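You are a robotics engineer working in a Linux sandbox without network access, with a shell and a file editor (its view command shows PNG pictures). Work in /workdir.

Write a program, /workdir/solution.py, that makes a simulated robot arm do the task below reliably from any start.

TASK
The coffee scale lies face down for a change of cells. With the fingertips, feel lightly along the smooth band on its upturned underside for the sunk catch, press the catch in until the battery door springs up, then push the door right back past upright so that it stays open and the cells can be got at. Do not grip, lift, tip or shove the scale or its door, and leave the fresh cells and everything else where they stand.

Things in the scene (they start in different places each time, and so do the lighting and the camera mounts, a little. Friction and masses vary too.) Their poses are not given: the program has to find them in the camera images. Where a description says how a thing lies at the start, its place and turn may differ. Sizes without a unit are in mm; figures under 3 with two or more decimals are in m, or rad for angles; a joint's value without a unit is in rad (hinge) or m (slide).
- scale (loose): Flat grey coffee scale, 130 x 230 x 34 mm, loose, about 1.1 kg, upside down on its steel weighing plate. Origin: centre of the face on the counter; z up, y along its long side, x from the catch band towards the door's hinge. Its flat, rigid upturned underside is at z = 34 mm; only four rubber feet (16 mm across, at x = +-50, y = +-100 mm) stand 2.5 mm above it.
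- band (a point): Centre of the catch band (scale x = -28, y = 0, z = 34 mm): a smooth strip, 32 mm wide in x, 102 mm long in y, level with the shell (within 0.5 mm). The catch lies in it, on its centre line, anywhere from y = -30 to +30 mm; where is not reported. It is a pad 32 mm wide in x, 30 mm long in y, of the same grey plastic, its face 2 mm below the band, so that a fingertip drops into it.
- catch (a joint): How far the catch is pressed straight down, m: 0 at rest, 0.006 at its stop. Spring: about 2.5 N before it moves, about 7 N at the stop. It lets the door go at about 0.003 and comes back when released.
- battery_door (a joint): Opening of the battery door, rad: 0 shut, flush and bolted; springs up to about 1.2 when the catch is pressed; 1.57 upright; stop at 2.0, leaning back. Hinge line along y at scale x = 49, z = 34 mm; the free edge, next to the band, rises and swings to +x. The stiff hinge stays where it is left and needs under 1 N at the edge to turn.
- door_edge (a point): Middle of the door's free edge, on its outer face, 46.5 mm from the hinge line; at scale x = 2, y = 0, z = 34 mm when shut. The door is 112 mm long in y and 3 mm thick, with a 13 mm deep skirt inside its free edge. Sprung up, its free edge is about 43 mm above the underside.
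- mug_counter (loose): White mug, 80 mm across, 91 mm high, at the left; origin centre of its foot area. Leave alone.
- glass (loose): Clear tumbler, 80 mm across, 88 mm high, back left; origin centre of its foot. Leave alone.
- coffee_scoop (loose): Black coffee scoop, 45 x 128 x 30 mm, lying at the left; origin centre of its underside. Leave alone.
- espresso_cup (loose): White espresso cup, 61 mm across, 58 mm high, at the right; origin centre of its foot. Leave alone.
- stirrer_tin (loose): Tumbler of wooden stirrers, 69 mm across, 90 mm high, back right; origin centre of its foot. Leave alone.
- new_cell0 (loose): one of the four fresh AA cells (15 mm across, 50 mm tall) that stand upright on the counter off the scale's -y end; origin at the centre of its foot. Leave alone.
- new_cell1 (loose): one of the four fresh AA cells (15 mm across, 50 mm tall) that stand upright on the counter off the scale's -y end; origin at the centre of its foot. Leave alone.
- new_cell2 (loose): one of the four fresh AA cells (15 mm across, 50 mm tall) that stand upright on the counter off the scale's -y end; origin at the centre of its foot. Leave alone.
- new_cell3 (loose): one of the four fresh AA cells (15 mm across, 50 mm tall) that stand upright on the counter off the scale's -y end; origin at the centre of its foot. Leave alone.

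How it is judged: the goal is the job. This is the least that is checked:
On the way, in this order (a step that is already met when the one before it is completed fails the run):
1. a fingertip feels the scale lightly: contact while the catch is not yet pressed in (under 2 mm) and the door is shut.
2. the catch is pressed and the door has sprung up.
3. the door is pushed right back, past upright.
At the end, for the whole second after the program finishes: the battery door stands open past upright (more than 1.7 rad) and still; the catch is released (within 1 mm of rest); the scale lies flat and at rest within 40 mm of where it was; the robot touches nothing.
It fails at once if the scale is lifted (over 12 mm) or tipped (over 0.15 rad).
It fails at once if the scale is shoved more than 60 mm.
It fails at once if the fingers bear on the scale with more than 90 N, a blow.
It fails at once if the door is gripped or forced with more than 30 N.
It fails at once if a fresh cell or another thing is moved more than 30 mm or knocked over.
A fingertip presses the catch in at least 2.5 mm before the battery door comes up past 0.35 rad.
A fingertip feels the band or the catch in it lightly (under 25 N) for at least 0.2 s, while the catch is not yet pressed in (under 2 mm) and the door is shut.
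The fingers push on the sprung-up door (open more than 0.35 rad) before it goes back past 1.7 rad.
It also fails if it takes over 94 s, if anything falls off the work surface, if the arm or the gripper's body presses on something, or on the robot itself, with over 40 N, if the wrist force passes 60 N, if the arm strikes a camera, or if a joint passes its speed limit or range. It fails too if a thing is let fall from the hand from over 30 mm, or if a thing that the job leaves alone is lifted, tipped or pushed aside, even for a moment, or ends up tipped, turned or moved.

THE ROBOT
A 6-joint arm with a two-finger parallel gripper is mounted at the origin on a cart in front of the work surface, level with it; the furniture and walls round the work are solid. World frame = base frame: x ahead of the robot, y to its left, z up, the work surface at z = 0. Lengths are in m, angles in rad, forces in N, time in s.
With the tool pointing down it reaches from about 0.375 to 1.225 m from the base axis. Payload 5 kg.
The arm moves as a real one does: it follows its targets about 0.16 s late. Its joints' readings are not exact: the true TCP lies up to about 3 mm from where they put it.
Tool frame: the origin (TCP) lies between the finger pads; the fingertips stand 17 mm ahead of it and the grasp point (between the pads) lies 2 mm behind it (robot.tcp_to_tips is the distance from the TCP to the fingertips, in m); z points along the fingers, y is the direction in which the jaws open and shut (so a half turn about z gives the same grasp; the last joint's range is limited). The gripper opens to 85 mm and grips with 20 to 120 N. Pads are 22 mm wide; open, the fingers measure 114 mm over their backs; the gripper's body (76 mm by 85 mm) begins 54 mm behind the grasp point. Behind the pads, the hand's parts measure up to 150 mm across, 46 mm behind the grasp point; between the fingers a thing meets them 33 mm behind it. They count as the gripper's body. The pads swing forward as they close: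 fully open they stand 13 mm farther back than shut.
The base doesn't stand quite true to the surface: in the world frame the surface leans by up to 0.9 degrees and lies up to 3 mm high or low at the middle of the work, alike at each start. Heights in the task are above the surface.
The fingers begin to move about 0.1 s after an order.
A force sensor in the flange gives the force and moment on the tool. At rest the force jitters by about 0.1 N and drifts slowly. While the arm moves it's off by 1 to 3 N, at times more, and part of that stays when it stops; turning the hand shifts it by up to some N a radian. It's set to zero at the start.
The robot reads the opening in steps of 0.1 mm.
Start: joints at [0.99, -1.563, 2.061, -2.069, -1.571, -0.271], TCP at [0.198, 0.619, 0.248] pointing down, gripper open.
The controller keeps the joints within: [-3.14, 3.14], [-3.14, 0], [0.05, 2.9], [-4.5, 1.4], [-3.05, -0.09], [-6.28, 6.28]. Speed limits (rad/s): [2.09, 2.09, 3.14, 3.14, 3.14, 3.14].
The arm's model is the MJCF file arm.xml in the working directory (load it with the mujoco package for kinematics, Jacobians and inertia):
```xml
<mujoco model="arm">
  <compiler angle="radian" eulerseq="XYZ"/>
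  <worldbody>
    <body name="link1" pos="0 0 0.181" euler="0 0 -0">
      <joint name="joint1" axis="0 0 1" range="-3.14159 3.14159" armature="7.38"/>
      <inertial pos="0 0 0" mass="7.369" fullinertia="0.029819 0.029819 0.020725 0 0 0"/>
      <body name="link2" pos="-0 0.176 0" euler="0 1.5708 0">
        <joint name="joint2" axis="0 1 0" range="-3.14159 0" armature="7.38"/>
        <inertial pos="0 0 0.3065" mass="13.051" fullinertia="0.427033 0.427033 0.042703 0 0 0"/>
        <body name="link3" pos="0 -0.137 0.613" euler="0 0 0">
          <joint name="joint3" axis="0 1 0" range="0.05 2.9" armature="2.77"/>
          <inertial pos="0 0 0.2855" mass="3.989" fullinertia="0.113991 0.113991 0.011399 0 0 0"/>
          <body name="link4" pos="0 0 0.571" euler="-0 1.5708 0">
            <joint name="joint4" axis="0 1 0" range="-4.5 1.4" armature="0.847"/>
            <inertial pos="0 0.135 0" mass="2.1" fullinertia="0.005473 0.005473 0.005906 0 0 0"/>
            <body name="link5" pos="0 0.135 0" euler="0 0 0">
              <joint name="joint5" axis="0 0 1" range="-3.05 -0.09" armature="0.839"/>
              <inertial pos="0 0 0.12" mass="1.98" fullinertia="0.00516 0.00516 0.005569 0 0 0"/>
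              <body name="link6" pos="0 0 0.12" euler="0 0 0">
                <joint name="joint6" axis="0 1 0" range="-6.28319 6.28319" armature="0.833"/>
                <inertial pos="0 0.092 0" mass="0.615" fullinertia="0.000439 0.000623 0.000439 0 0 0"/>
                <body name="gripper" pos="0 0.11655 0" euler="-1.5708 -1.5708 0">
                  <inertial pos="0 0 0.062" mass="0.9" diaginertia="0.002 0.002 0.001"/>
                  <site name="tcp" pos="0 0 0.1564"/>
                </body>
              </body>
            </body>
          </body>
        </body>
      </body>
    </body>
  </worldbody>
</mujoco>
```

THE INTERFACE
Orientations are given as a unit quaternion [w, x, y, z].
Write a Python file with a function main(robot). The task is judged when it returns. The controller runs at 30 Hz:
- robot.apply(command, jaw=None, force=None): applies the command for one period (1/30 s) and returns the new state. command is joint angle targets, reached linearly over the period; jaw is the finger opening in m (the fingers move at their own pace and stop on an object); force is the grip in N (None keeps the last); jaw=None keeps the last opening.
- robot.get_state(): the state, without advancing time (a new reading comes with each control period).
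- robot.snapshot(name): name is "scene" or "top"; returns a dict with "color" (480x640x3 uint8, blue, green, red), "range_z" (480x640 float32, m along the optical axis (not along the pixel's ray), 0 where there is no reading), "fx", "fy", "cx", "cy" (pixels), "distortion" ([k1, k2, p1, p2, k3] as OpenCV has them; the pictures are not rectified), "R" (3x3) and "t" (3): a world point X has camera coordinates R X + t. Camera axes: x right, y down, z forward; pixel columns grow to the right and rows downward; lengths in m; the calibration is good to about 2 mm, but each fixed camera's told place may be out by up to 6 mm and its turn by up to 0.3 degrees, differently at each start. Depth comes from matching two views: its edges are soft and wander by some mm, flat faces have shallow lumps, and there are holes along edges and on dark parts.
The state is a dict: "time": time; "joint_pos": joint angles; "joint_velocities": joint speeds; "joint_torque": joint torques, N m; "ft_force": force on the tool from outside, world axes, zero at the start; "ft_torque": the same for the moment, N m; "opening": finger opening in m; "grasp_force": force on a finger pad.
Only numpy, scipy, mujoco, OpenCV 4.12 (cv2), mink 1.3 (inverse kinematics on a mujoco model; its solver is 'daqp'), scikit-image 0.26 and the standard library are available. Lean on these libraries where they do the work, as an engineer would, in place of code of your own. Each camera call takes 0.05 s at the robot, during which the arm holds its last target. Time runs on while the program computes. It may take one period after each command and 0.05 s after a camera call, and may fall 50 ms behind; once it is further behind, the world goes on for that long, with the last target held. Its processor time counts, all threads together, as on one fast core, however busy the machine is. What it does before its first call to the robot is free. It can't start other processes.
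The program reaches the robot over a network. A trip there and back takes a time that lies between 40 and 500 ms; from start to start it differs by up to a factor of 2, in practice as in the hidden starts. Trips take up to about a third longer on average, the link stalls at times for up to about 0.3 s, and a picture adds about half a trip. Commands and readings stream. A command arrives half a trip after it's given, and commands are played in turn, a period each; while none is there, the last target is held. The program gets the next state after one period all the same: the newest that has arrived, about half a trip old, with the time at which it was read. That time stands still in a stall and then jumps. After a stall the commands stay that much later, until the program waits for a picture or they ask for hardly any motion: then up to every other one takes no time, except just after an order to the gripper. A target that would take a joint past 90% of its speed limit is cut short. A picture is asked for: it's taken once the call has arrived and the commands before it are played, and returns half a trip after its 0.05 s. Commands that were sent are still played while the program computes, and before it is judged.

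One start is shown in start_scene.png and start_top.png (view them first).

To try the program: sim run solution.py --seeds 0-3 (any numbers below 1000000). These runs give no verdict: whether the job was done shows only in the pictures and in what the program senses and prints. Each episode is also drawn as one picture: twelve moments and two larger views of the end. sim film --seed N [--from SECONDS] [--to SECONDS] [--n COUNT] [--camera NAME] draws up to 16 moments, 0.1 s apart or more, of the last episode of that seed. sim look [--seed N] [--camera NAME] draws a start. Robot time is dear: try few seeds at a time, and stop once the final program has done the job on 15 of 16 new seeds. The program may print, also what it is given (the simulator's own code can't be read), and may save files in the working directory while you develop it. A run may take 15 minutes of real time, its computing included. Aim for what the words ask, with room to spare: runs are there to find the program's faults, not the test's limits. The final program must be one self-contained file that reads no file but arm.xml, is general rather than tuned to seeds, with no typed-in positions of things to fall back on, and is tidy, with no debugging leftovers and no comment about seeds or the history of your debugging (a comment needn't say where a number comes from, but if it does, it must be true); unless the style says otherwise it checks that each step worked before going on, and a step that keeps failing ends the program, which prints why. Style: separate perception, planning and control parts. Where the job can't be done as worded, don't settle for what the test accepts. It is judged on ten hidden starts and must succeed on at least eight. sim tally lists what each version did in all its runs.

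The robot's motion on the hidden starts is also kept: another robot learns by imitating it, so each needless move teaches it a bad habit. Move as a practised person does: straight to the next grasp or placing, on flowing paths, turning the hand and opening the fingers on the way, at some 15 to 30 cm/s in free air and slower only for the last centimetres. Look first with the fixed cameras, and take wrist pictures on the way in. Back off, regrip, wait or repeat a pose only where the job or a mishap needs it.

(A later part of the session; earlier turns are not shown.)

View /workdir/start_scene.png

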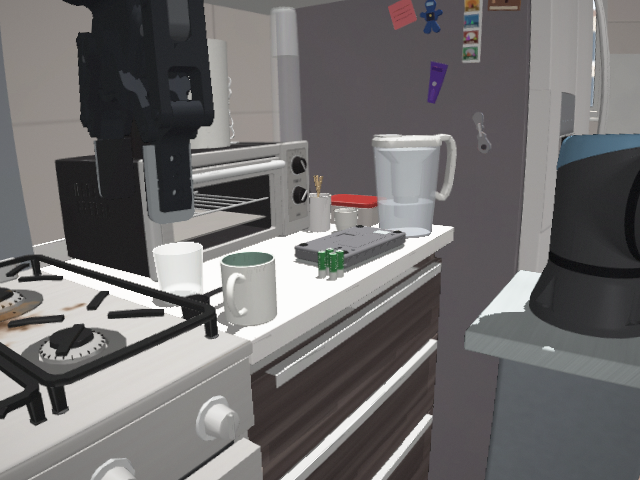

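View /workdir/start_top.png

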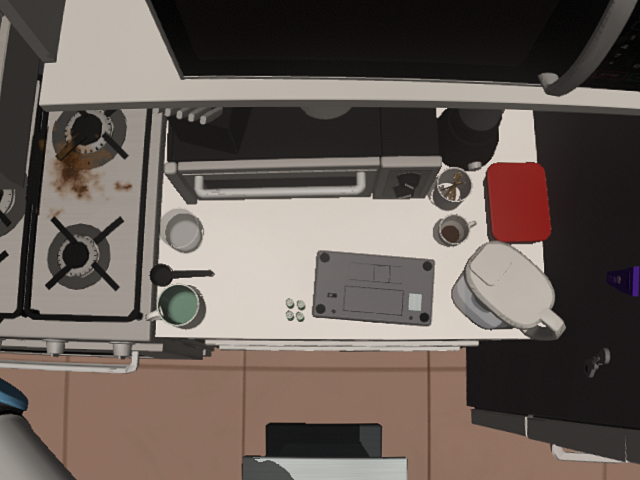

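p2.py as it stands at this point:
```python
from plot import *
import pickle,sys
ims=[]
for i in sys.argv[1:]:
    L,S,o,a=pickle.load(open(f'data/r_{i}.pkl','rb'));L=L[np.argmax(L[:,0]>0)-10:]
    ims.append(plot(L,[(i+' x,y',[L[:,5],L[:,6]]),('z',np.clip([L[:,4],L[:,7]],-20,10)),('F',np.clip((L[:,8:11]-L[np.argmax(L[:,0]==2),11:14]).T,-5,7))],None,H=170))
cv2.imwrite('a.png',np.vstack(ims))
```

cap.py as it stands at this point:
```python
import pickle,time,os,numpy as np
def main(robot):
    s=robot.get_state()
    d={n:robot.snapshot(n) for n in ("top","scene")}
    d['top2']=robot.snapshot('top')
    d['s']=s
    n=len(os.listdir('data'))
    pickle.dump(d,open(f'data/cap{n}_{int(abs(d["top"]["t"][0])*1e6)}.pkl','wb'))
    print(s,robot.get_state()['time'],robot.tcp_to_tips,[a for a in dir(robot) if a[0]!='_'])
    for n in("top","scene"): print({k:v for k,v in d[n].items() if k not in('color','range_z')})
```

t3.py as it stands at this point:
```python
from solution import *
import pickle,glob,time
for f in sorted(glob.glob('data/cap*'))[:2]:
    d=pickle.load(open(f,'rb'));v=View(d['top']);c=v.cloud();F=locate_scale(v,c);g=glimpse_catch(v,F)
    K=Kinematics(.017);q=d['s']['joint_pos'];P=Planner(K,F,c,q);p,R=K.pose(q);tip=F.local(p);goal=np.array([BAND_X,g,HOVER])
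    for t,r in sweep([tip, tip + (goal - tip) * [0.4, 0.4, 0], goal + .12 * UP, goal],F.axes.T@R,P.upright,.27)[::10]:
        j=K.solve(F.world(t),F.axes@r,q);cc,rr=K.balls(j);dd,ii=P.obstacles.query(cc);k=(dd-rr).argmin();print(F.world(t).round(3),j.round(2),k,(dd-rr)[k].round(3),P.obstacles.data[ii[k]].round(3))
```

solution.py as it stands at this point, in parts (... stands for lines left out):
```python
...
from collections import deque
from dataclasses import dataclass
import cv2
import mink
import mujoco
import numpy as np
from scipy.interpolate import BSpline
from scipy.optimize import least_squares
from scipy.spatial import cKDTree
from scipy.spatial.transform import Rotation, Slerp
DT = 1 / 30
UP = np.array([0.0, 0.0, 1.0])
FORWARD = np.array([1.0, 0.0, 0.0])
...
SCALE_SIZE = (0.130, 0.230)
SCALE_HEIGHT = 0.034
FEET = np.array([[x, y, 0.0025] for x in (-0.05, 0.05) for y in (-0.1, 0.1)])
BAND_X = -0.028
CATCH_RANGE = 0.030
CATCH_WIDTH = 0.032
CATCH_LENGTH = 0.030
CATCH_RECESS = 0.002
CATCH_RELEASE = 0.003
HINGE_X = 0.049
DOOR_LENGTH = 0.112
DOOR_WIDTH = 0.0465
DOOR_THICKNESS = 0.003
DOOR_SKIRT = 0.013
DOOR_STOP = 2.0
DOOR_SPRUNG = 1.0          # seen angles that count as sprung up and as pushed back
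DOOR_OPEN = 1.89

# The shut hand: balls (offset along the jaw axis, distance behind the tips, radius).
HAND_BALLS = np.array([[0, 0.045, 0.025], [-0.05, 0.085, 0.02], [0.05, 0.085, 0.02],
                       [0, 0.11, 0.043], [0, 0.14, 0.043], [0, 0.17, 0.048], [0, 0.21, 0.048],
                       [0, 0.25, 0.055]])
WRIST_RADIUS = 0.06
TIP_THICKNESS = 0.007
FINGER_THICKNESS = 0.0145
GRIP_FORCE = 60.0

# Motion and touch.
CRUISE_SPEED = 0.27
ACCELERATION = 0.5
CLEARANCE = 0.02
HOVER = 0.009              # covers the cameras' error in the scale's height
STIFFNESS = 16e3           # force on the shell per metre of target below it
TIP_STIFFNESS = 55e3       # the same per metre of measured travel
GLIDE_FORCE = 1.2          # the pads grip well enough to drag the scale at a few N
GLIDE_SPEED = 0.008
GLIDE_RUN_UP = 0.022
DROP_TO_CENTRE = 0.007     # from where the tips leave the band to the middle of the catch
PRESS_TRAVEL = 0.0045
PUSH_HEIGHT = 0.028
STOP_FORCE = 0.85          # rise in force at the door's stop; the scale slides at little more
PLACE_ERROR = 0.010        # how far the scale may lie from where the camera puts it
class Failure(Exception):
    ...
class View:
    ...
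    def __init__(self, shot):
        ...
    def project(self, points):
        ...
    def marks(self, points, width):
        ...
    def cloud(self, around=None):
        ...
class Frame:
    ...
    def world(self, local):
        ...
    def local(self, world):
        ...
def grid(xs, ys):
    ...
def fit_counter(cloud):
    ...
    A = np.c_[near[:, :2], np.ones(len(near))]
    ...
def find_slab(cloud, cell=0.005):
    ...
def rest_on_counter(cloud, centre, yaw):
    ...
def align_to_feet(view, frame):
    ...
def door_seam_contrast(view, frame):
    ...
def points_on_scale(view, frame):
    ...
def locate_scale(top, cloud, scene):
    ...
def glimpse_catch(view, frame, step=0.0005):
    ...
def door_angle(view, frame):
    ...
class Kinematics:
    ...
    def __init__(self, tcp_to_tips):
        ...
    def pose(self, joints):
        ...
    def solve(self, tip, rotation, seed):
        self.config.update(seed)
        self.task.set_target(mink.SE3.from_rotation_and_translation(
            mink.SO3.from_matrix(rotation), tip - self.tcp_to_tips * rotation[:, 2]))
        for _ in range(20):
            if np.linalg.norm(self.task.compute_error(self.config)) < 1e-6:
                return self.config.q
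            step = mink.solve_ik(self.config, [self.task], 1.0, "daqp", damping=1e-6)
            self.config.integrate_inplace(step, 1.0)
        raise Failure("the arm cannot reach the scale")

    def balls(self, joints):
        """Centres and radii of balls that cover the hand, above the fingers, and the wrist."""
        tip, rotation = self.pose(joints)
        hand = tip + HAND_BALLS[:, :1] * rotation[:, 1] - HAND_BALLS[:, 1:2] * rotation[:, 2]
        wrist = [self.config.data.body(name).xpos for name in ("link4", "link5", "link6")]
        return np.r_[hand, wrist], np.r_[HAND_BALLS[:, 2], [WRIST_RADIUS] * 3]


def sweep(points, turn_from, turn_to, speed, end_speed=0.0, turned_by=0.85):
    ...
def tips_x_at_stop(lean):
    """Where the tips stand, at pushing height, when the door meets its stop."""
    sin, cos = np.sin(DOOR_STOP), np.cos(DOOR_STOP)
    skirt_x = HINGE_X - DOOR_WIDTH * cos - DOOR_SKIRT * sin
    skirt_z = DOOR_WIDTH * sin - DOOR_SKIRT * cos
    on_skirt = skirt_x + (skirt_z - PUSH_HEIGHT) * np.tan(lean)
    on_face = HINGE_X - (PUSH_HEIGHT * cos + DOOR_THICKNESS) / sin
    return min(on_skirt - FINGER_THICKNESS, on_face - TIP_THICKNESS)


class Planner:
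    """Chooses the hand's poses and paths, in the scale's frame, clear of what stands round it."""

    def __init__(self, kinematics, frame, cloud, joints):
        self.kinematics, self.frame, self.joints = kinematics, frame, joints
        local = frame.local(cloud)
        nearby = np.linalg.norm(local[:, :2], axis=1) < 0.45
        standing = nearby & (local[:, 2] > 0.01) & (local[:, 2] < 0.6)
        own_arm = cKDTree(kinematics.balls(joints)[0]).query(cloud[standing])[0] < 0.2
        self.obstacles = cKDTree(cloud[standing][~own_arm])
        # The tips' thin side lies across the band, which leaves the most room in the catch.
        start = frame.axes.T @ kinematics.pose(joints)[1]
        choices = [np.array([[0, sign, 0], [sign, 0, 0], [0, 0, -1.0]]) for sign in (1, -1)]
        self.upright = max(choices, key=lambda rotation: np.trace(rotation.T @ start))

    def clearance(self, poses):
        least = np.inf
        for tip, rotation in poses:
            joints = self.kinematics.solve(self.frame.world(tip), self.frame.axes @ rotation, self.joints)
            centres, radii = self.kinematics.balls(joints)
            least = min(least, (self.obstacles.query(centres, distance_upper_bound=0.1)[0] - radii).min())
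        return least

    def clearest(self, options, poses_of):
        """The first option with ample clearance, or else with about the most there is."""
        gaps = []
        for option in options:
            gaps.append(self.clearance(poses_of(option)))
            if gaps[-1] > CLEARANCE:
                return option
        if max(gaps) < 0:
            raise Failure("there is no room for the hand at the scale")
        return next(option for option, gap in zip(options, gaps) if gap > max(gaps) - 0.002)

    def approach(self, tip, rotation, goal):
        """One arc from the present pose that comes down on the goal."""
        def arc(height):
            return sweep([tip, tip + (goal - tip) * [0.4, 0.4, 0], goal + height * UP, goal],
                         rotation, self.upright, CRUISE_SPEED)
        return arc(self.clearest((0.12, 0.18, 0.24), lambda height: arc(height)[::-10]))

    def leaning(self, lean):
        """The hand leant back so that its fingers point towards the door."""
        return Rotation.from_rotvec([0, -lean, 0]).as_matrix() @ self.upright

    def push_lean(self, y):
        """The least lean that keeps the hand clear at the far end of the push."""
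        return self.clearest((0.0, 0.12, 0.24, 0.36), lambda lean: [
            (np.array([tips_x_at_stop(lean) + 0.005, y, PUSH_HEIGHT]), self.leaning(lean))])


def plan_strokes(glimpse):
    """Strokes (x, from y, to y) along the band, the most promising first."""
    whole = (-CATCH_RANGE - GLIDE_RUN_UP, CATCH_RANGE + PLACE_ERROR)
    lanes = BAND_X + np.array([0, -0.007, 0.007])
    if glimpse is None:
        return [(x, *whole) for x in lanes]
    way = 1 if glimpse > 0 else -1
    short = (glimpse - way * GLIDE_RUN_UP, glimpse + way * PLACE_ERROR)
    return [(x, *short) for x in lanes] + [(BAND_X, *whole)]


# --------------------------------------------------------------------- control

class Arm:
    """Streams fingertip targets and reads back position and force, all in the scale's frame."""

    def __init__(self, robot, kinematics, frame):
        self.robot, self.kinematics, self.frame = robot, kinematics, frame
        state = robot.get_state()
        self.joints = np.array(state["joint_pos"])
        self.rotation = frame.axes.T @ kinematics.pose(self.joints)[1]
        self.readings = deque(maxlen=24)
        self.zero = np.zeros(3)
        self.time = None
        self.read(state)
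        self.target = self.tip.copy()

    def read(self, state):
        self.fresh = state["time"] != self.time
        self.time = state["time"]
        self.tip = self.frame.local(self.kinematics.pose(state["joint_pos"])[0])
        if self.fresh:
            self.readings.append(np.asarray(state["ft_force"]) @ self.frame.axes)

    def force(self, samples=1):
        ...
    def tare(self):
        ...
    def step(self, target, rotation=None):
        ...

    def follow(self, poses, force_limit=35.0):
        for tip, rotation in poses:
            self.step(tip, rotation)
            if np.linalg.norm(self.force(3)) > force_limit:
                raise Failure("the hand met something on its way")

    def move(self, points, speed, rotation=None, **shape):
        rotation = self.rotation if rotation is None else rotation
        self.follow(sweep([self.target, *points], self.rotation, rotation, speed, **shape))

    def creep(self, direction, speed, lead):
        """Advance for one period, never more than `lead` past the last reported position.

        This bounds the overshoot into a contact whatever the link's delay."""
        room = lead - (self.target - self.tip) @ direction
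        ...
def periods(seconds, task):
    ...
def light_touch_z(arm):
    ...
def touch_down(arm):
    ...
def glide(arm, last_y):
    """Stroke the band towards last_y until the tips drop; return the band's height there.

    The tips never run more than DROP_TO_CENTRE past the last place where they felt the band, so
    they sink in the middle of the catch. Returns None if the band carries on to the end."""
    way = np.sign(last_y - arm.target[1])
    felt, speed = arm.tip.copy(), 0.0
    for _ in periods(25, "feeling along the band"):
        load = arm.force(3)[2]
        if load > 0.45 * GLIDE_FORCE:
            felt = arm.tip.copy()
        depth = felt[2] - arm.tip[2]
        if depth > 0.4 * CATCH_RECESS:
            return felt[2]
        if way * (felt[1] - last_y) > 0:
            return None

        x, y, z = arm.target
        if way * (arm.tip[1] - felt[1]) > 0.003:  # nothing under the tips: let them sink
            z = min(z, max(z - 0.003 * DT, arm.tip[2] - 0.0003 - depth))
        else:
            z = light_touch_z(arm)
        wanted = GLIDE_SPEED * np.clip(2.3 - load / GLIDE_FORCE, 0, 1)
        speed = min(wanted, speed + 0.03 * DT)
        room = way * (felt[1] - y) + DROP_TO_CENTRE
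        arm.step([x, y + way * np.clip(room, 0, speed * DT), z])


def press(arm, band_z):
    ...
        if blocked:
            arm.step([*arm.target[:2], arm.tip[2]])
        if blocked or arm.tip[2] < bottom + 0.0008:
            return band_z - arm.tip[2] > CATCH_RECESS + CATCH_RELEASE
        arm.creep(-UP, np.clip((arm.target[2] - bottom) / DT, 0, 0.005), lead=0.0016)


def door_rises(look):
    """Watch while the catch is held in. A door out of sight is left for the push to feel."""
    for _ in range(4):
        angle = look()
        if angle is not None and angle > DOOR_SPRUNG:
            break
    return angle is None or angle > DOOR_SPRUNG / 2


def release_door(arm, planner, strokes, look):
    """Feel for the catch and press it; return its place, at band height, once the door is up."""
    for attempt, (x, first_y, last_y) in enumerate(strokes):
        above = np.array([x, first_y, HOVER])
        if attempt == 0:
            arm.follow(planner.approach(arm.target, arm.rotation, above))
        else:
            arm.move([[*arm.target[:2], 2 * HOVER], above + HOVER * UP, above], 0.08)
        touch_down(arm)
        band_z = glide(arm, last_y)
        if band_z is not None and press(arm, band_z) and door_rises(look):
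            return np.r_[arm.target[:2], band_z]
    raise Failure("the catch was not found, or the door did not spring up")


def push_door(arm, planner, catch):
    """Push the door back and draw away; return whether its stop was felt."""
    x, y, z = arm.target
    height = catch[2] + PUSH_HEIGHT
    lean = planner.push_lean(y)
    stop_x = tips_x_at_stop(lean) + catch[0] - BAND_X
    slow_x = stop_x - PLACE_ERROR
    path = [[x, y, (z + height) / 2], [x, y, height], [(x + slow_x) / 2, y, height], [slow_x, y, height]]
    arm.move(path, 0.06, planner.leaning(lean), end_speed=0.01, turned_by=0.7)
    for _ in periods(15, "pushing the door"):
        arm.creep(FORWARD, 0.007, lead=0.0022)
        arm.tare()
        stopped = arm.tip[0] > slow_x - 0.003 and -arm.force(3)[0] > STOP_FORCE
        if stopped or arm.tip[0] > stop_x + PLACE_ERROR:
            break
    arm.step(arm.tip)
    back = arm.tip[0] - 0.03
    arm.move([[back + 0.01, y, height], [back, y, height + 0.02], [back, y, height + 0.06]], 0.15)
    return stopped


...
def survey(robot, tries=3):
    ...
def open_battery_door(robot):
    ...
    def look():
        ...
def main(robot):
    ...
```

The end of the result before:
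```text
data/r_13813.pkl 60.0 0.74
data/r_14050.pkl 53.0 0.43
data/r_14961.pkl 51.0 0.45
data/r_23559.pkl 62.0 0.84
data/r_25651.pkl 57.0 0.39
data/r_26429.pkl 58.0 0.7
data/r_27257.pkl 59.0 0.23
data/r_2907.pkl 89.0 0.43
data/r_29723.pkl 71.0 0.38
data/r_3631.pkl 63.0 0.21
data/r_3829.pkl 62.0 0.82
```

```bash
cd /workdir; sed -i 's/^TIP_STIFFNESS = 55e3/TIP_STIFFNESS = 65e3/' solution.py; cat solution.py wrap.py > dev.py; (sim run dev.py --seeds 103; sim run dev.py --seeds 106; sim run dev.py --seeds 5) | grep -v -e drawn -e Warn -e "print(" > o.txt; grep -e seed -e MOVED -e stands -e Stopped o.txt; python3 p2.py $(awk '$1=="id"{print $2}' o.txt | head -3)
```

View /workdir/a.png

```text
seed 103: ran (24.92 s)
    The battery door stands open.
    MOVED [ 1.   1.9 -0. ] -0.6
seed 106: ran (21.85 s)
    The battery door stands open.
    MOVED [ 0.6 -0.  -0. ] -0.1
seed 5: ran (22.01 s)
    The battery door stands open.
    MOVED [ 1.4 -0.2 -0. ] 0.2
```

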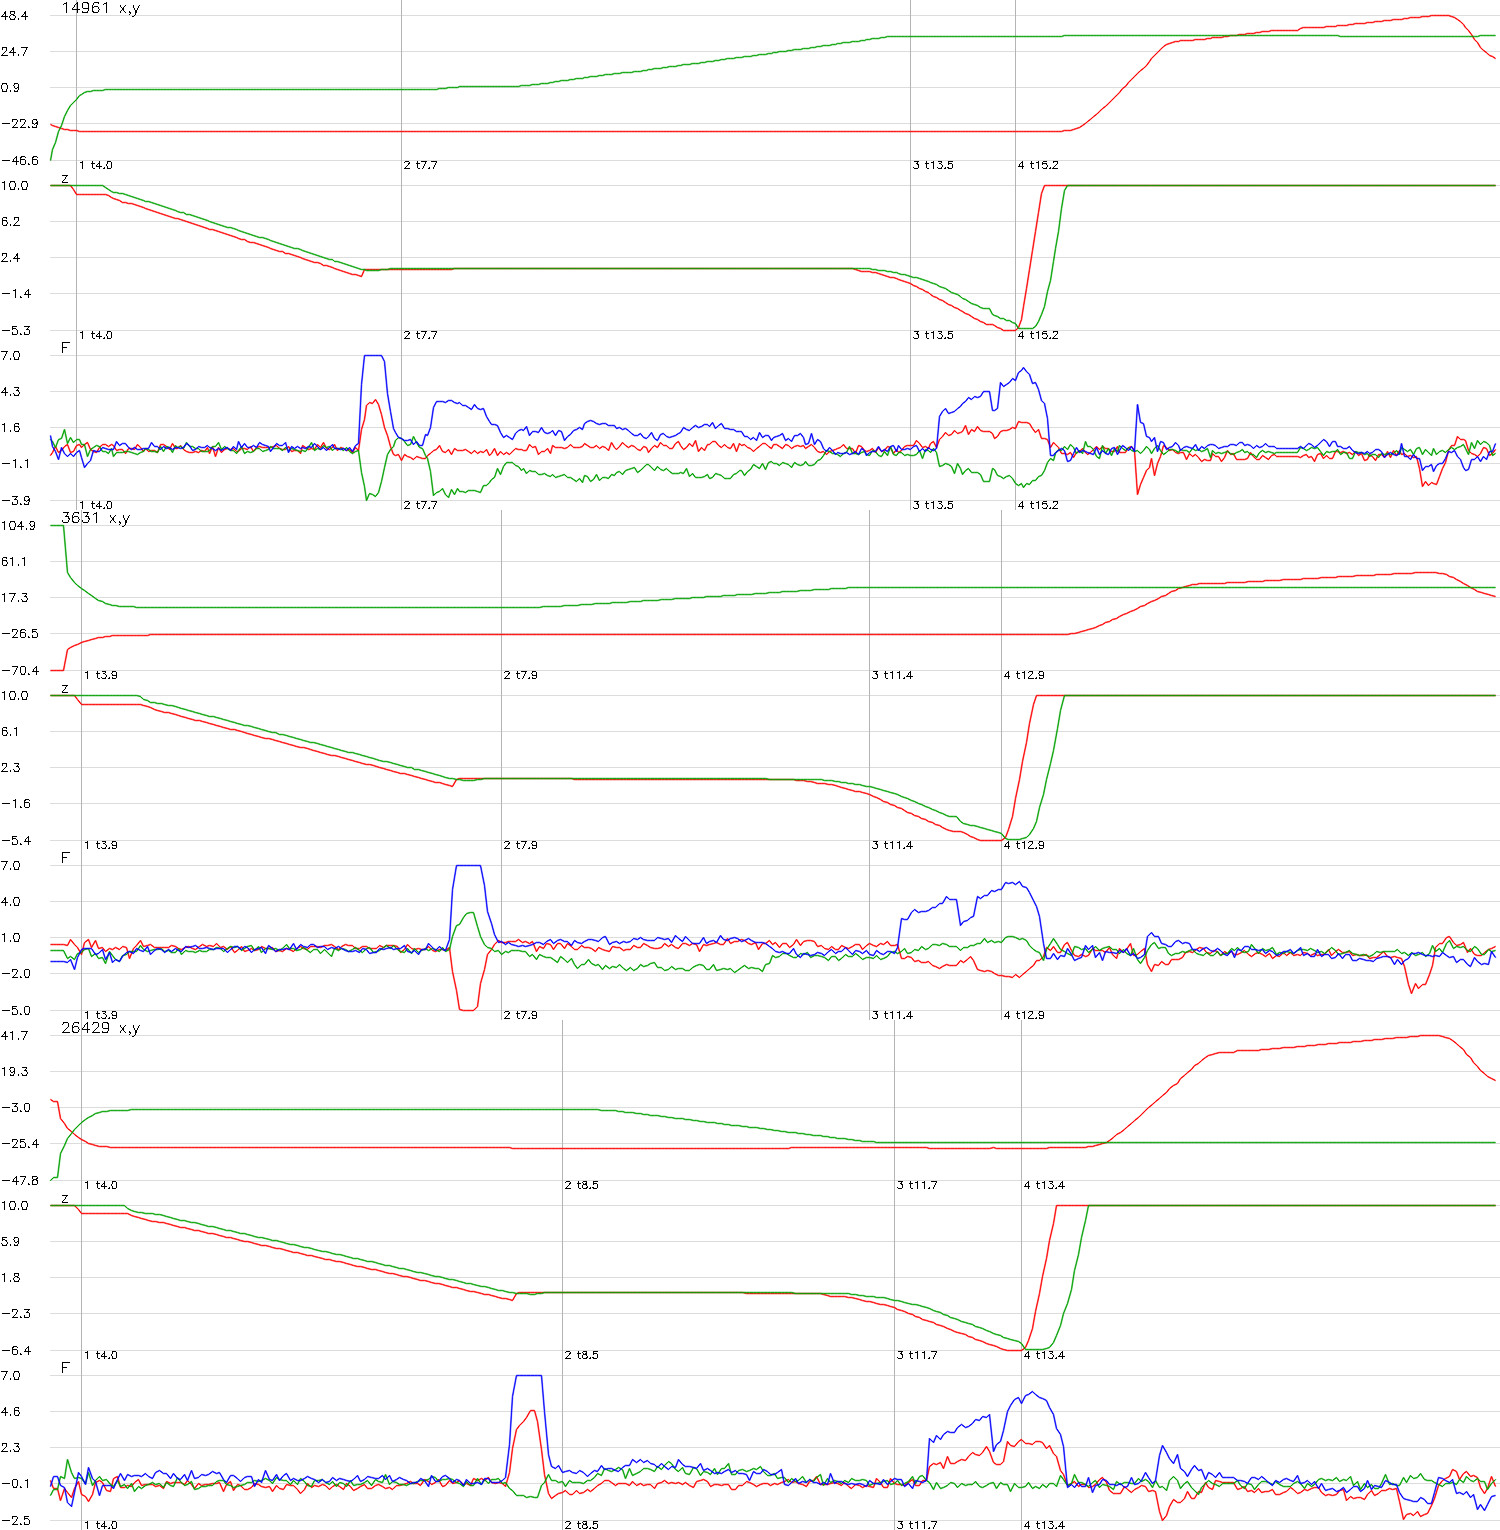

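```bash
cd /workdir; sim run solution.py --seeds 200-207 | grep -v -e printed
```

```text
seed 200: ran (22.97 s)
  peaks (forces smoothed over 0.04 s; joint_speed as a share of its limit): {'wrist_N': 17.95, 'joint_speed': 0.33}
    The battery door stands open.
seed 201: ran (1.76 s)
  peaks (forces smoothed over 0.04 s; joint_speed as a share of its limit): {'wrist_N': 0.02, 'joint_speed': 0.0}
    Stopped: the arm cannot reach the scale.
seed 202: ran (17.82 s)
  peaks (forces smoothed over 0.04 s; joint_speed as a share of its limit): {'wrist_N': 17.52, 'joint_speed': 0.3}
    The battery door stands open.
seed 203: ran (17.66 s)
  peaks (forces smoothed over 0.04 s; joint_speed as a share of its limit): {'wrist_N': 14.69, 'joint_speed': 0.29}
    The battery door stands open.
seed 204: ran (12.87 s)
  peaks (forces smoothed over 0.04 s; joint_speed as a share of its limit): {'wrist_N': 15.65, 'joint_speed': 0.29}
    Stopped: the arm cannot reach the scale.
seed 205: ran (14.33 s)
  peaks (forces smoothed over 0.04 s; joint_speed as a share of its limit): {'wrist_N': 17.86, 'joint_speed': 0.31}
    Stopped: the arm cannot reach the scale.
seed 206: ran (17.72 s)
  peaks (forces smoothed over 0.04 s; joint_speed as a share of its limit): {'wrist_N': 14.89, 'joint_speed': 0.28}
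    The battery door stands open.
seed 207: ran (22.24 s)
  peaks (forces smoothed over 0.04 s; joint_speed as a share of its limit): {'wrist_N': 19.2, 'joint_speed': 0.31}
    The battery door stands open.
seed 200 drawn, picture: /workdir/pics/film_46_200.png
seed 202 drawn, picture: /workdir/pics/film_46_202.png
seed 203 drawn, picture: /workdir/pics/film_46_203.png
seed 204 drawn, picture: /workdir/pics/film_46_204.png
seed 205 drawn, picture: /workdir/pics/film_46_205.png
seed 206 drawn, picture: /workdir/pics/film_46_206.png
seed 207 drawn, picture: /workdir/pics/film_46_207.png
8 run
```

```bash
cd /workdir; cat > t5.py <<'E'
from solution import *
import sys
K=Kinematics(.017);q0=np.array([0.99,-1.563,2.061,-2.069,-1.571,-0.271]);rng=np.random.default_rng(0)
bad=0;Q=[]
for n in range(int(sys.argv[1])):
    yaw=rng.uniform(-.45,.45)+np.pi*rng.integers(2)
    F=Frame(np.array([rng.uniform(.44,.54),rng.uniform(-.14,.14),.03]),Rotation.from_rotvec([0.012,-.005,0]).as_matrix()@Rotation.from_rotvec([0,0,yaw]).as_matrix())
    P=Planner(K,F,np.array([[.6,.2,.05]]),q0);p,R=K.pose(q0);y=rng.uniform(-.03,.03)
    try:
        a=P.approach(F.local(p),F.axes.T@R,np.array([BAND_X,y,HOVER]));P.push_lean(y);q=q0
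        for t,r in a:
            q1=K.solve(F.world(t),F.axes@r,q);Q.append(np.r_[q1,abs(q1-q).max()*30]);q=q1
        for x in (0.02,.056):Q.append(np.r_[K.solve(F.world([x,y,.028]),F.axes@P.upright,q),0])
    except Failure:
        bad+=1
        if bad<8:print(F.origin.round(3),round(yaw,2),K.config.q.round(2),K.task.compute_error(K.config).round(7))
print(bad,np.min(Q,0).round(2),np.max(Q,0).round(2))
E
python3 t5.py 200
```

```text
[ 0.444 -0.135  0.03 ] 3.26 [ 2.96 -0.    2.9   1.4  -1.56  1.23] [-0.1181588  0.6379026 -0.3719613 -0.4017124 -0.107988   0.0429868]
[ 0.443 -0.105  0.03 ] -0.18 [ 3.14 -0.    2.9   1.4  -1.61  1.74] [ 0.1982766  0.6089949 -0.3752052 -0.4161724  0.0424473  0.0009413]
[ 0.502 -0.116  0.03 ] 0.35 [-1.73 -0.59  2.9   1.4  -1.44 -3.64] [ 0.1661052  0.421736  -0.1730582 -0.3944209  0.9434657  0.056315 ]
[ 0.535 -0.011  0.03 ] 3.59 [ 0.32 -1.04  2.9   1.4  -2.16 -1.37] [-0.1768224 -0.0340281  0.2414141  1.4360826  0.4455313 -0.6800613]
[ 0.496 -0.068  0.03 ] 3.56 [ 3.1  -3.14  2.62 -0.9  -1.64 -5.21] [-0.0952988  0.4770303  0.1354322  0.1534552  0.0171977  0.0418695]
[ 0.452 -0.059  0.03 ] 0.35 [-1.43 -0.44  2.9   1.4  -1.05  2.9 ] [ 0.1522412  0.2607244 -0.1133856  0.2822462  0.9321979  0.2614509]
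[ 0.497 -0.138  0.03 ] 0.43 [ 3.14 -3.14  1.7  -0.07 -1.59 -5.15] [ 1.923720e-02  2.426980e-02  4.128696e-01  5.396820e-02  1.845570e-02
 -2.941000e-04]
30 [-0.72 -2.08  2.06 -2.53 -1.57 -2.63  0.  ] [ 0.99 -1.41  2.68 -2.01 -1.56 -0.27  1.04]
```

```bash
cd /workdir; python3 - <<'E'
s=open('solution.py').read()
def rep(a,b):
    global s
    assert a in s,a
    s=s.replace(a,b)
rep('for _ in range(20):\n            if np.linalg','for _ in range(60):\n            if np.linalg')
rep('self.config.integrate_inplace(step, 1.0)','self.config.integrate_inplace(step, min(1.0, IK_STEP / np.abs(step).max()))')
rep('CLEARANCE = 0.02\n','CLEARANCE = 0.02\nIK_STEP = 0.2              # short steps keep the solver on the arm\'s present branch\n')
open('solution.py','w').write(s)
E
cat >> t5.py <<'E'
dev=0
for n in range(1500):
    yaw=rng.uniform(-.5,.5);l=rng.uniform(0,.36)
    R=Rotation.from_rotvec([0,0,yaw]).as_matrix()@Rotation.from_rotvec([0,-l,0]).as_matrix()@np.array([[0,1,0],[1,0,0],[0,0,-1.]])
    q=K.solve(np.array([rng.uniform(.39 if l<.1 else .5,.6),rng.uniform(-.18,.18),.06]),R,q0);Q.append(np.r_[q,0])
print(np.min(Q,0).round(2),np.max(Q,0).round(2))
E
python3 t5.py 400
```

```text
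0 [-0.82 -2.13  2.06 -2.53 -1.57 -2.8   0.  ] [ 0.99 -1.41  2.68 -1.98 -1.56 -0.27  1.11]
[-0.88 -2.13  2.06 -3.01 -1.73 -2.86  0.  ] [ 0.99 -1.4   2.69 -1.98 -1.24 -0.27  1.11]
```

```bash
cd /workdir; sim run solution.py --seeds 300-307 | grep -v -e printed
```

```text
seed 300: ran (19.18 s)
  peaks (forces smoothed over 0.04 s; joint_speed as a share of its limit): {'wrist_N': 17.62, 'joint_speed': 0.3}
    The battery door stands open.
seed 301: ran (21.33 s, 0.05 s of it while the program computed)
  peaks (forces smoothed over 0.04 s; joint_speed as a share of its limit): {'wrist_N': 17.69, 'joint_speed': 0.32}
    The battery door stands open.
seed 302: ran (19.14 s)
  peaks (forces smoothed over 0.04 s; joint_speed as a share of its limit): {'wrist_N': 15.93, 'joint_speed': 0.29}
    The battery door stands open.
seed 303: ran (18.54 s)
  peaks (forces smoothed over 0.04 s; joint_speed as a share of its limit): {'wrist_N': 16.16, 'joint_speed': 0.29}
    The battery door stands open.
seed 304: ran (19.69 s)
  peaks (forces smoothed over 0.04 s; joint_speed as a share of its limit): {'wrist_N': 13.27, 'joint_speed': 0.29}
    The battery door stands open.
seed 305: ran (19.76 s)
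  peaks (forces smoothed over 0.04 s; joint_speed as a share of its limit): {'wrist_N': 12.5, 'joint_speed': 0.29}
    The battery door stands open.
seed 306: ran (1.83 s, 0.05 s of it while the program computed)
  peaks (forces smoothed over 0.04 s; joint_speed as a share of its limit): {'wrist_N': 0.02, 'joint_speed': 0.0}
    Stopped: there is no room for the hand at the scale.
seed 307: ran (18.82 s, 0.05 s of it while the program computed)
  peaks (forces smoothed over 0.04 s; joint_speed as a share of its limit): {'wrist_N': 18.4, 'joint_speed': 0.28}
    The battery door stands open.
seed 300 drawn, picture: /workdir/pics/film_54_300.png
seed 301 drawn, picture: /workdir/pics/film_54_301.png
seed 302 drawn, picture: /workdir/pics/film_54_302.png
seed 303 drawn, picture: /workdir/pics/film_54_303.png
seed 304 drawn, picture: /workdir/pics/film_54_304.png
seed 305 drawn, picture: /workdir/pics/film_54_305.png
seed 307 drawn, picture: /workdir/pics/film_54_307.png
8 run
```

```bash
cd /workdir; sim run cap.py --seeds 306 >/dev/null; cat > t3.py <<'E'
from solution import *
import pickle,glob
d=pickle.load(open(sorted(glob.glob('data/cap*'),key=__import__('os').path.getmtime)[-1],'rb'));v=View(d['top']);c=v.cloud();F=locate_scale(v,c,View(d['scene']));g=glimpse_catch(v,F)
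cv2.imwrite('a.png',np.hstack([d['top']['color'],d['scene']['color']]));print(F.origin,F.axes[:,0],g)
K=Kinematics(.017);q=d['s']['joint_pos'];P=Planner(K,F,c,q);p,R=K.pose(q);tip=F.local(p);goal=np.array([BAND_X,plan_strokes(g)[0][1],HOVER])
for t,r in sweep([tip, tip + (goal - tip) * [0.4, 0.4, 0], goal + .12 * UP, goal],F.axes.T@R,P.upright,.27)[::-10]:
    j=K.solve(F.world(t),F.axes@r,q);cc,rr=K.balls(j);dd,ii=P.obstacles.query(cc);k=(dd-rr).argmin();print(F.world(t).round(3),k,(dd-rr)[k].round(3),P.obstacles.data[ii[k]].round(3),len(P.obstacles.query_ball_point(P.obstacles.data[ii[k]],.012)))
E
python3 t3.py
```

View /workdir/a.png

```text
[0.54155923 0.01766254 0.0300798 ] [-0.99839975 -0.05538565 -0.0114178 ] 0.0285
[0.57  0.013 0.039] 5 0.012 [0.623 0.023 0.188] 9
[0.566 0.018 0.066] 2 -0.004 [0.626 0.02  0.162] 3
[0.535 0.068 0.117] 2 0.021 [0.624 0.064 0.193] 11
[0.492 0.138 0.151] 2 0.071 [0.619 0.142 0.191] 9
[0.447 0.211 0.176] 2 0.12 [0.617 0.213 0.192] 14
[0.401 0.286 0.194] 9 0.109 [0.182 0.276 0.617] 14
[0.355 0.361 0.208] 9 0.078 [0.182 0.276 0.617] 14
[0.309 0.437 0.219] 9 0.083 [0.185 0.279 0.619] 18
[0.262 0.513 0.227] 8 0.086 [0.185 0.279 0.619] 18
[0.219 0.585 0.231] 8 0.117 [0.185 0.279 0.619] 18
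[0.199 0.618 0.231] 8 0.14 [0.187 0.285 0.629] 10
```

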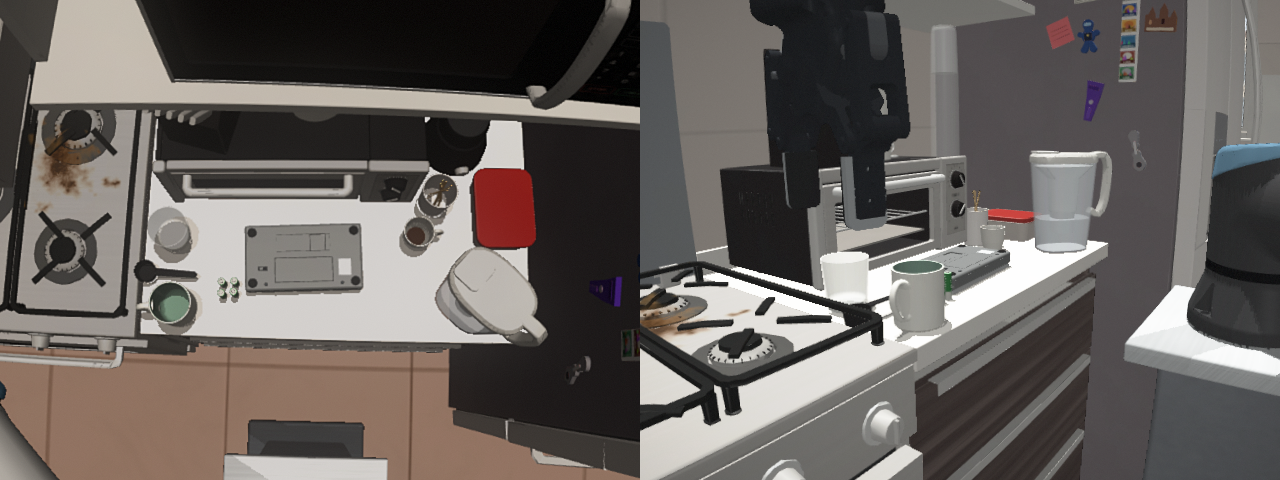

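```bash
cd /workdir; python3 - <<'E'
s=open('solution.py').read()
def cut(a,b,new):
    global s
    i=s.index(a);j=s.index(b,i);s=s[:i]+new+s[j:]
def rep(a,b):
    global s
    assert a in s,a
    s=s.replace(a,b)
cut('HAND_BALLS =','WRIST_RADIUS','''HAND_BALLS = np.array([[0, 0.012, 0.014], [0, 0.045, 0.025], [-0.05, 0.085, 0.017], [0.05, 0.085, 0.017],
                       [0, 0.11, 0.043], [0, 0.135, 0.04], [0, 0.16, 0.04], [0, 0.21, 0.05],
                       [0, 0.25, 0.055]])
''')
rep('cover the hand, above the fingers, and the wrist','cover the hand and the wrist')
cut('    on_skirt = ','\n\nclass Planner','''    on_skirt = skirt_x + (skirt_z - PUSH_HEIGHT) * np.tan(lean) - FINGER_THICKNESS / np.cos(lean)
    corner_z = PUSH_HEIGHT + TIP_THICKNESS * np.sin(lean)
    on_face = HINGE_X - (corner_z * cos + DOOR_THICKNESS) / sin - TIP_THICKNESS * np.cos(lean)
    return min(on_skirt, on_face)
''')
cut('class Planner','def plan_strokes','''class Planner:
    """Chooses the hand's poses and paths, in the scale's frame, clear of what stands round it."""

    def __init__(self, kinematics, frame, cloud, joints):
        self.kinematics, self.frame, self.joints = kinematics, frame, joints
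        local = frame.local(cloud)
        nearby = np.linalg.norm(local[:, :2], axis=1) < 0.45
        on_scale = np.all(np.abs(local) < [SCALE_SIZE[0] / 2, SCALE_SIZE[1] / 2, 0.03], axis=1)
        standing = cloud[nearby & ~on_scale & (local[:, 2] > 0.01) & (local[:, 2] < 0.6)]
        own_arm = cKDTree(kinematics.balls(joints)[0]).query(standing)[0] < 0.2
        self.obstacles = cKDTree(standing[~own_arm])
        # The tips' thin side lies across the band, which leaves the most room in the catch.
        start = frame.axes.T @ kinematics.pose(joints)[1]
        choices = [np.array([[0, sign, 0], [sign, 0, 0], [0, 0, -1.0]]) for sign in (1, -1)]
        self.upright = max(choices, key=lambda rotation: np.trace(rotation.T @ start))
        self.outward = np.sign(frame.axes[:2, 0] @ frame.origin[:2])  # +1 if x points away from the base
        self.lean = 0.0

    def leaning(self, lean):
        """The hand leant towards the robot's base."""
        return Rotation.from_rotvec([0, -self.outward * lean, 0]).as_matrix() @ self.upright

    def clearance(self, poses):
        least, joints = np.inf, self.joints
        for tip, rotation in poses:
            joints = self.kinematics.solve(self.frame.world(tip), self.frame.axes @ rotation, joints)
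            centres, radii = self.kinematics.balls(joints)
            least = min(least, (self.obstacles.query(centres, distance_upper_bound=0.1)[0] - radii).min())
        return least

    def clearest(self, options, poses_of):
        """The first option with ample clearance, or else with about the most there is."""
        gaps = []
        for option in options:
            gaps.append(self.clearance(poses_of(option)))
            if gaps[-1] > CLEARANCE:
                return option
        if max(gaps) < 0:
            raise Failure("there is no room for the hand at the scale")
        return next(option for option, gap in zip(options, gaps) if gap > max(gaps) - 0.002)

    def approach(self, tip, rotation, stroke):
        """One arc from the present pose that comes down over the start of the stroke."""
        x, first_y, last_y = stroke
        goal = np.array([x, first_y, HOVER])
        visited = [np.array([x, y, PUSH_HEIGHT * up]) for y in (first_y, last_y) for up in (0, 0.5)]
        self.lean = self.clearest((0.0, 0.08, 0.16),
                                  lambda lean: [(point, self.leaning(lean)) for point in visited])

        def arc(shape):
            height, inward = shape
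            last_bend = goal + height * UP - inward * self.outward * FORWARD
            return sweep([tip, tip + (goal - tip) * [0.4, 0.4, 0], last_bend, goal],
                         rotation, self.leaning(self.lean), CRUISE_SPEED)
        shapes = ((0.12, 0.0), (0.10, 0.05), (0.08, 0.10), (0.18, 0.0))
        return arc(self.clearest(shapes, lambda shape: arc(shape)[::-5]))

    def push(self, tip, rotation, catch):
        """The path up and against the door, ending short of its stop, and the tips' x at that stop."""
        x, y, z = tip
        height = catch[2] + PUSH_HEIGHT

        def stop_x(lean):
            return tips_x_at_stop(self.outward * lean) + catch[0] - BAND_X

        def path(lean):
            end_x = stop_x(lean) - PLACE_ERROR
            points = [tip, [x, y, (z + height) / 2], [x, y, height], [(x + end_x) / 2, y, height],
                      [end_x, y, height]]
            return sweep(points, rotation, self.leaning(lean), 0.06, end_speed=0.01, turned_by=0.8)

        def farthest(lean):
            return np.array([stop_x(lean) + 0.004, y, height]), self.leaning(lean)

        leans = np.arange(self.lean, 0.65 if self.outward > 0 else 0.25, 0.12)
        self.lean = self.clearest(leans, lambda lean: path(lean)[10::12] + [farthest(lean)])
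        return path(self.lean), stop_x(self.lean)


''')
rep('''    def move(self, points, speed, rotation=None, **shape):
        rotation = self.rotation if rotation is None else rotation
        self.follow(sweep([self.target, *points], self.rotation, rotation, speed, **shape))
''','''    def move(self, points, speed):
        self.follow(sweep([self.target, *points], self.rotation, self.rotation, speed))
''')
rep('''def door_rises(look):
    """Watch while the catch is held in. A door out of sight is left for the push to feel."""''','''def door_rises(look, pressed_home):
    """Watch while the catch is held in. If the door is out of sight, go by the catch's travel."""''')
rep('return angle is None or angle > DOOR_SPRUNG / 2','return pressed_home if angle is None else angle > DOOR_SPRUNG / 2')
cut('    for attempt, (x, first_y','    raise Failure("the catch was not','''    arm.follow(planner.approach(arm.target, arm.rotation, strokes[0]))
    for attempt, (x, first_y, last_y) in enumerate(strokes):
        if attempt:
            arm.move([[*arm.target[:2], 2 * HOVER], [x, first_y, 2 * HOVER], [x, first_y, HOVER]], 0.08)
        touch_down(arm)
        band_z = glide(arm, last_y)
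        if band_z is not None and door_rises(look, press(arm, band_z)):
            return np.r_[arm.target[:2], band_z]
''')
cut('    x, y, z = arm.target\n    height = catch','    return stopped','''    path, stop_x = planner.push(arm.target, arm.rotation, catch)
    arm.follow(path)
    earliest_x, y, height = arm.target - 0.003 * FORWARD
    for _ in periods(15, "pushing the door"):
        arm.creep(FORWARD, 0.007, lead=0.0022)
        arm.tare()
        stopped = arm.tip[0] > earliest_x and -arm.force(3)[0] > STOP_FORCE
        if stopped or arm.tip[0] > stop_x + PLACE_ERROR:
            break
    arm.step(arm.tip)
    back = arm.tip[0] - 0.03
    arm.move([[back + 0.01, y, height], [back, y, height + 0.02], [back, y, height + 0.05]], 0.15)
''')
open('solution.py','w').write(s)
E
cat > t6.py <<'E'
from solution import *
import pickle,glob,time
ds=[pickle.load(open(f,'rb')) for f in sorted(glob.glob('data/cap*'))]
im=np.full((700,700,3),255,'u1')
for d in ds[:1]+ds[-1:]:
  for n,col in(('top',(0,0,255)),('scene',(255,0,0))):
    c=View(d[n]).cloud();c=c[(abs(c[:,1]-.03)<.12)&(c[:,0]>.5)&(c[:,0]<.75)&(c[:,2]<.26)]
    for p in c:cv2.circle(im,(int((p[0]-.5)*2500),int(670-p[2]*2500)),1,col,-1)
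for x in(.55,.6,.65,.7):cv2.line(im,(int((x-.5)*2500),0),(int((x-.5)*2500),700),(180,)*3)
cv2.imwrite('a.png',im)
K=Kinematics(.017);rng=np.random.default_rng(1);Q=[];rows=[]
for n in range(300):
    d=ds[n%len(ds)];v=View(d['top']);c=v.cloud();F0=locate_scale(v,c,View(d['scene']));l=F0.local(c);c=c[~((abs(l[:,0])<.09)&(abs(l[:,1])<.17)&(l[:,2]<.04))]
    flip=rng.integers(2);yaw=rng.uniform(-.4,.4);X=rng.uniform(.47,.55)
    F=Frame(np.array([X,rng.uniform(-.11,.1),.03]),Rotation.from_rotvec([0,0,yaw+np.pi*flip]).as_matrix())
    q=d['s']['joint_pos'];t=time.time();P=Planner(K,F,c,q);p,R=K.pose(q);g=rng.uniform(-.03,.03)
    try:
        a=P.approach(F.local(p),F.axes.T@R,plan_strokes(g)[0]);l1=P.lean;t1=time.time()-t;t=time.time()
        b,sx=P.push(np.array([BAND_X,g,-.0065]),a[-1][1],np.array([BAND_X,g,0]));t2=time.time()-t
        rows.append([flip,X,l1,P.lean,P.clearance(a[::-2]),P.clearance(b[::2]+[(np.array([sx,g,.028]),b[-1][1])]),t1,t2])
        for path in(a,b):
          for i,(t_,r) in enumerate(path):
            q1=K.solve(F.world(t_),F.axes@r,q);Q.append(np.r_[q1,abs(q1-q).max()*30*(i>0)]);q=q1
    except Failure as e:print('FAIL',F.origin.round(3),flip,round(yaw,2),round(g,3),e)
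r=np.array(rows)
for flip in(0,1):
  for x in np.arange(.47,.55,.02):
    m=(r[:,0]==flip)&(r[:,1]>=x)&(r[:,1]<x+.02)
    if m.any():print(flip,round(x,2),m.sum(),'lean mean/max',r[m,2:4].mean(0).round(2),r[m,2:4].max(0).round(2),'min clear',r[m,4:6].min(0).round(3),'cpu',r[m,6:].max(0).round(2))
print(np.min(Q,0).round(2),np.max(Q,0).round(2))
E
python3 t6.py
```

View /workdir/a.png

```text
FAIL [ 0.548 -0.002  0.03 ] 1 -0.27 -0.023 there is no room for the hand at the scale
FAIL [ 0.55  -0.055  0.03 ] 1 -0.16 0.021 there is no room for the hand at the scale
FAIL [0.547 0.048 0.03 ] 1 -0.33 -0.01 there is no room for the hand at the scale
FAIL [ 0.549 -0.025  0.03 ] 1 -0.09 -0.012 there is no room for the hand at the scale
FAIL [0.549 0.091 0.03 ] 1 -0.13 -0.025 there is no room for the hand at the scale
FAIL [0.547 0.048 0.03 ] 1 -0.01 -0.002 there is no room for the hand at the scale
FAIL [0.549 0.037 0.03 ] 1 -0.03 -0.027 there is no room for the hand at the scale
0 0.47 38 lean mean/max [0. 0.] [0.   0.12] min clear [0.072 0.026] cpu [0.03 0.01]
0 0.49 35 lean mean/max [0.   0.06] [0.   0.36] min clear [0.069 0.024] cpu [0.03 0.02]
0 0.51 34 lean mean/max [0.  0.3] [0.  0.6] min clear [0.057 0.023] cpu [0.03 0.03]
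0 0.53 35 lean mean/max [0.   0.55] [0.  0.6] min clear [0.038 0.012] cpu [0.03 0.03]
1 0.47 39 lean mean/max [0. 0.] [0. 0.] min clear [0.042 0.042] cpu [0.03 0.01]
1 0.49 35 lean mean/max [0. 0.] [0.08 0.08] min clear [0.02  0.025] cpu [0.03 0.  ]
1 0.51 32 lean mean/max [0.05 0.05] [0.16 0.16] min clear [0.015 0.016] cpu [0.07 0.  ]
1 0.53 45 lean mean/max [0.14 0.14] [0.16 0.2 ] min clear [0.007 0.002] cpu [0.08 0.01]
[-0.69 -2.04  2.06 -3.48 -1.72 -2.58  0.  ] [ 0.99 -1.33  2.72 -2.01 -1.09 -0.27  1.13]
```

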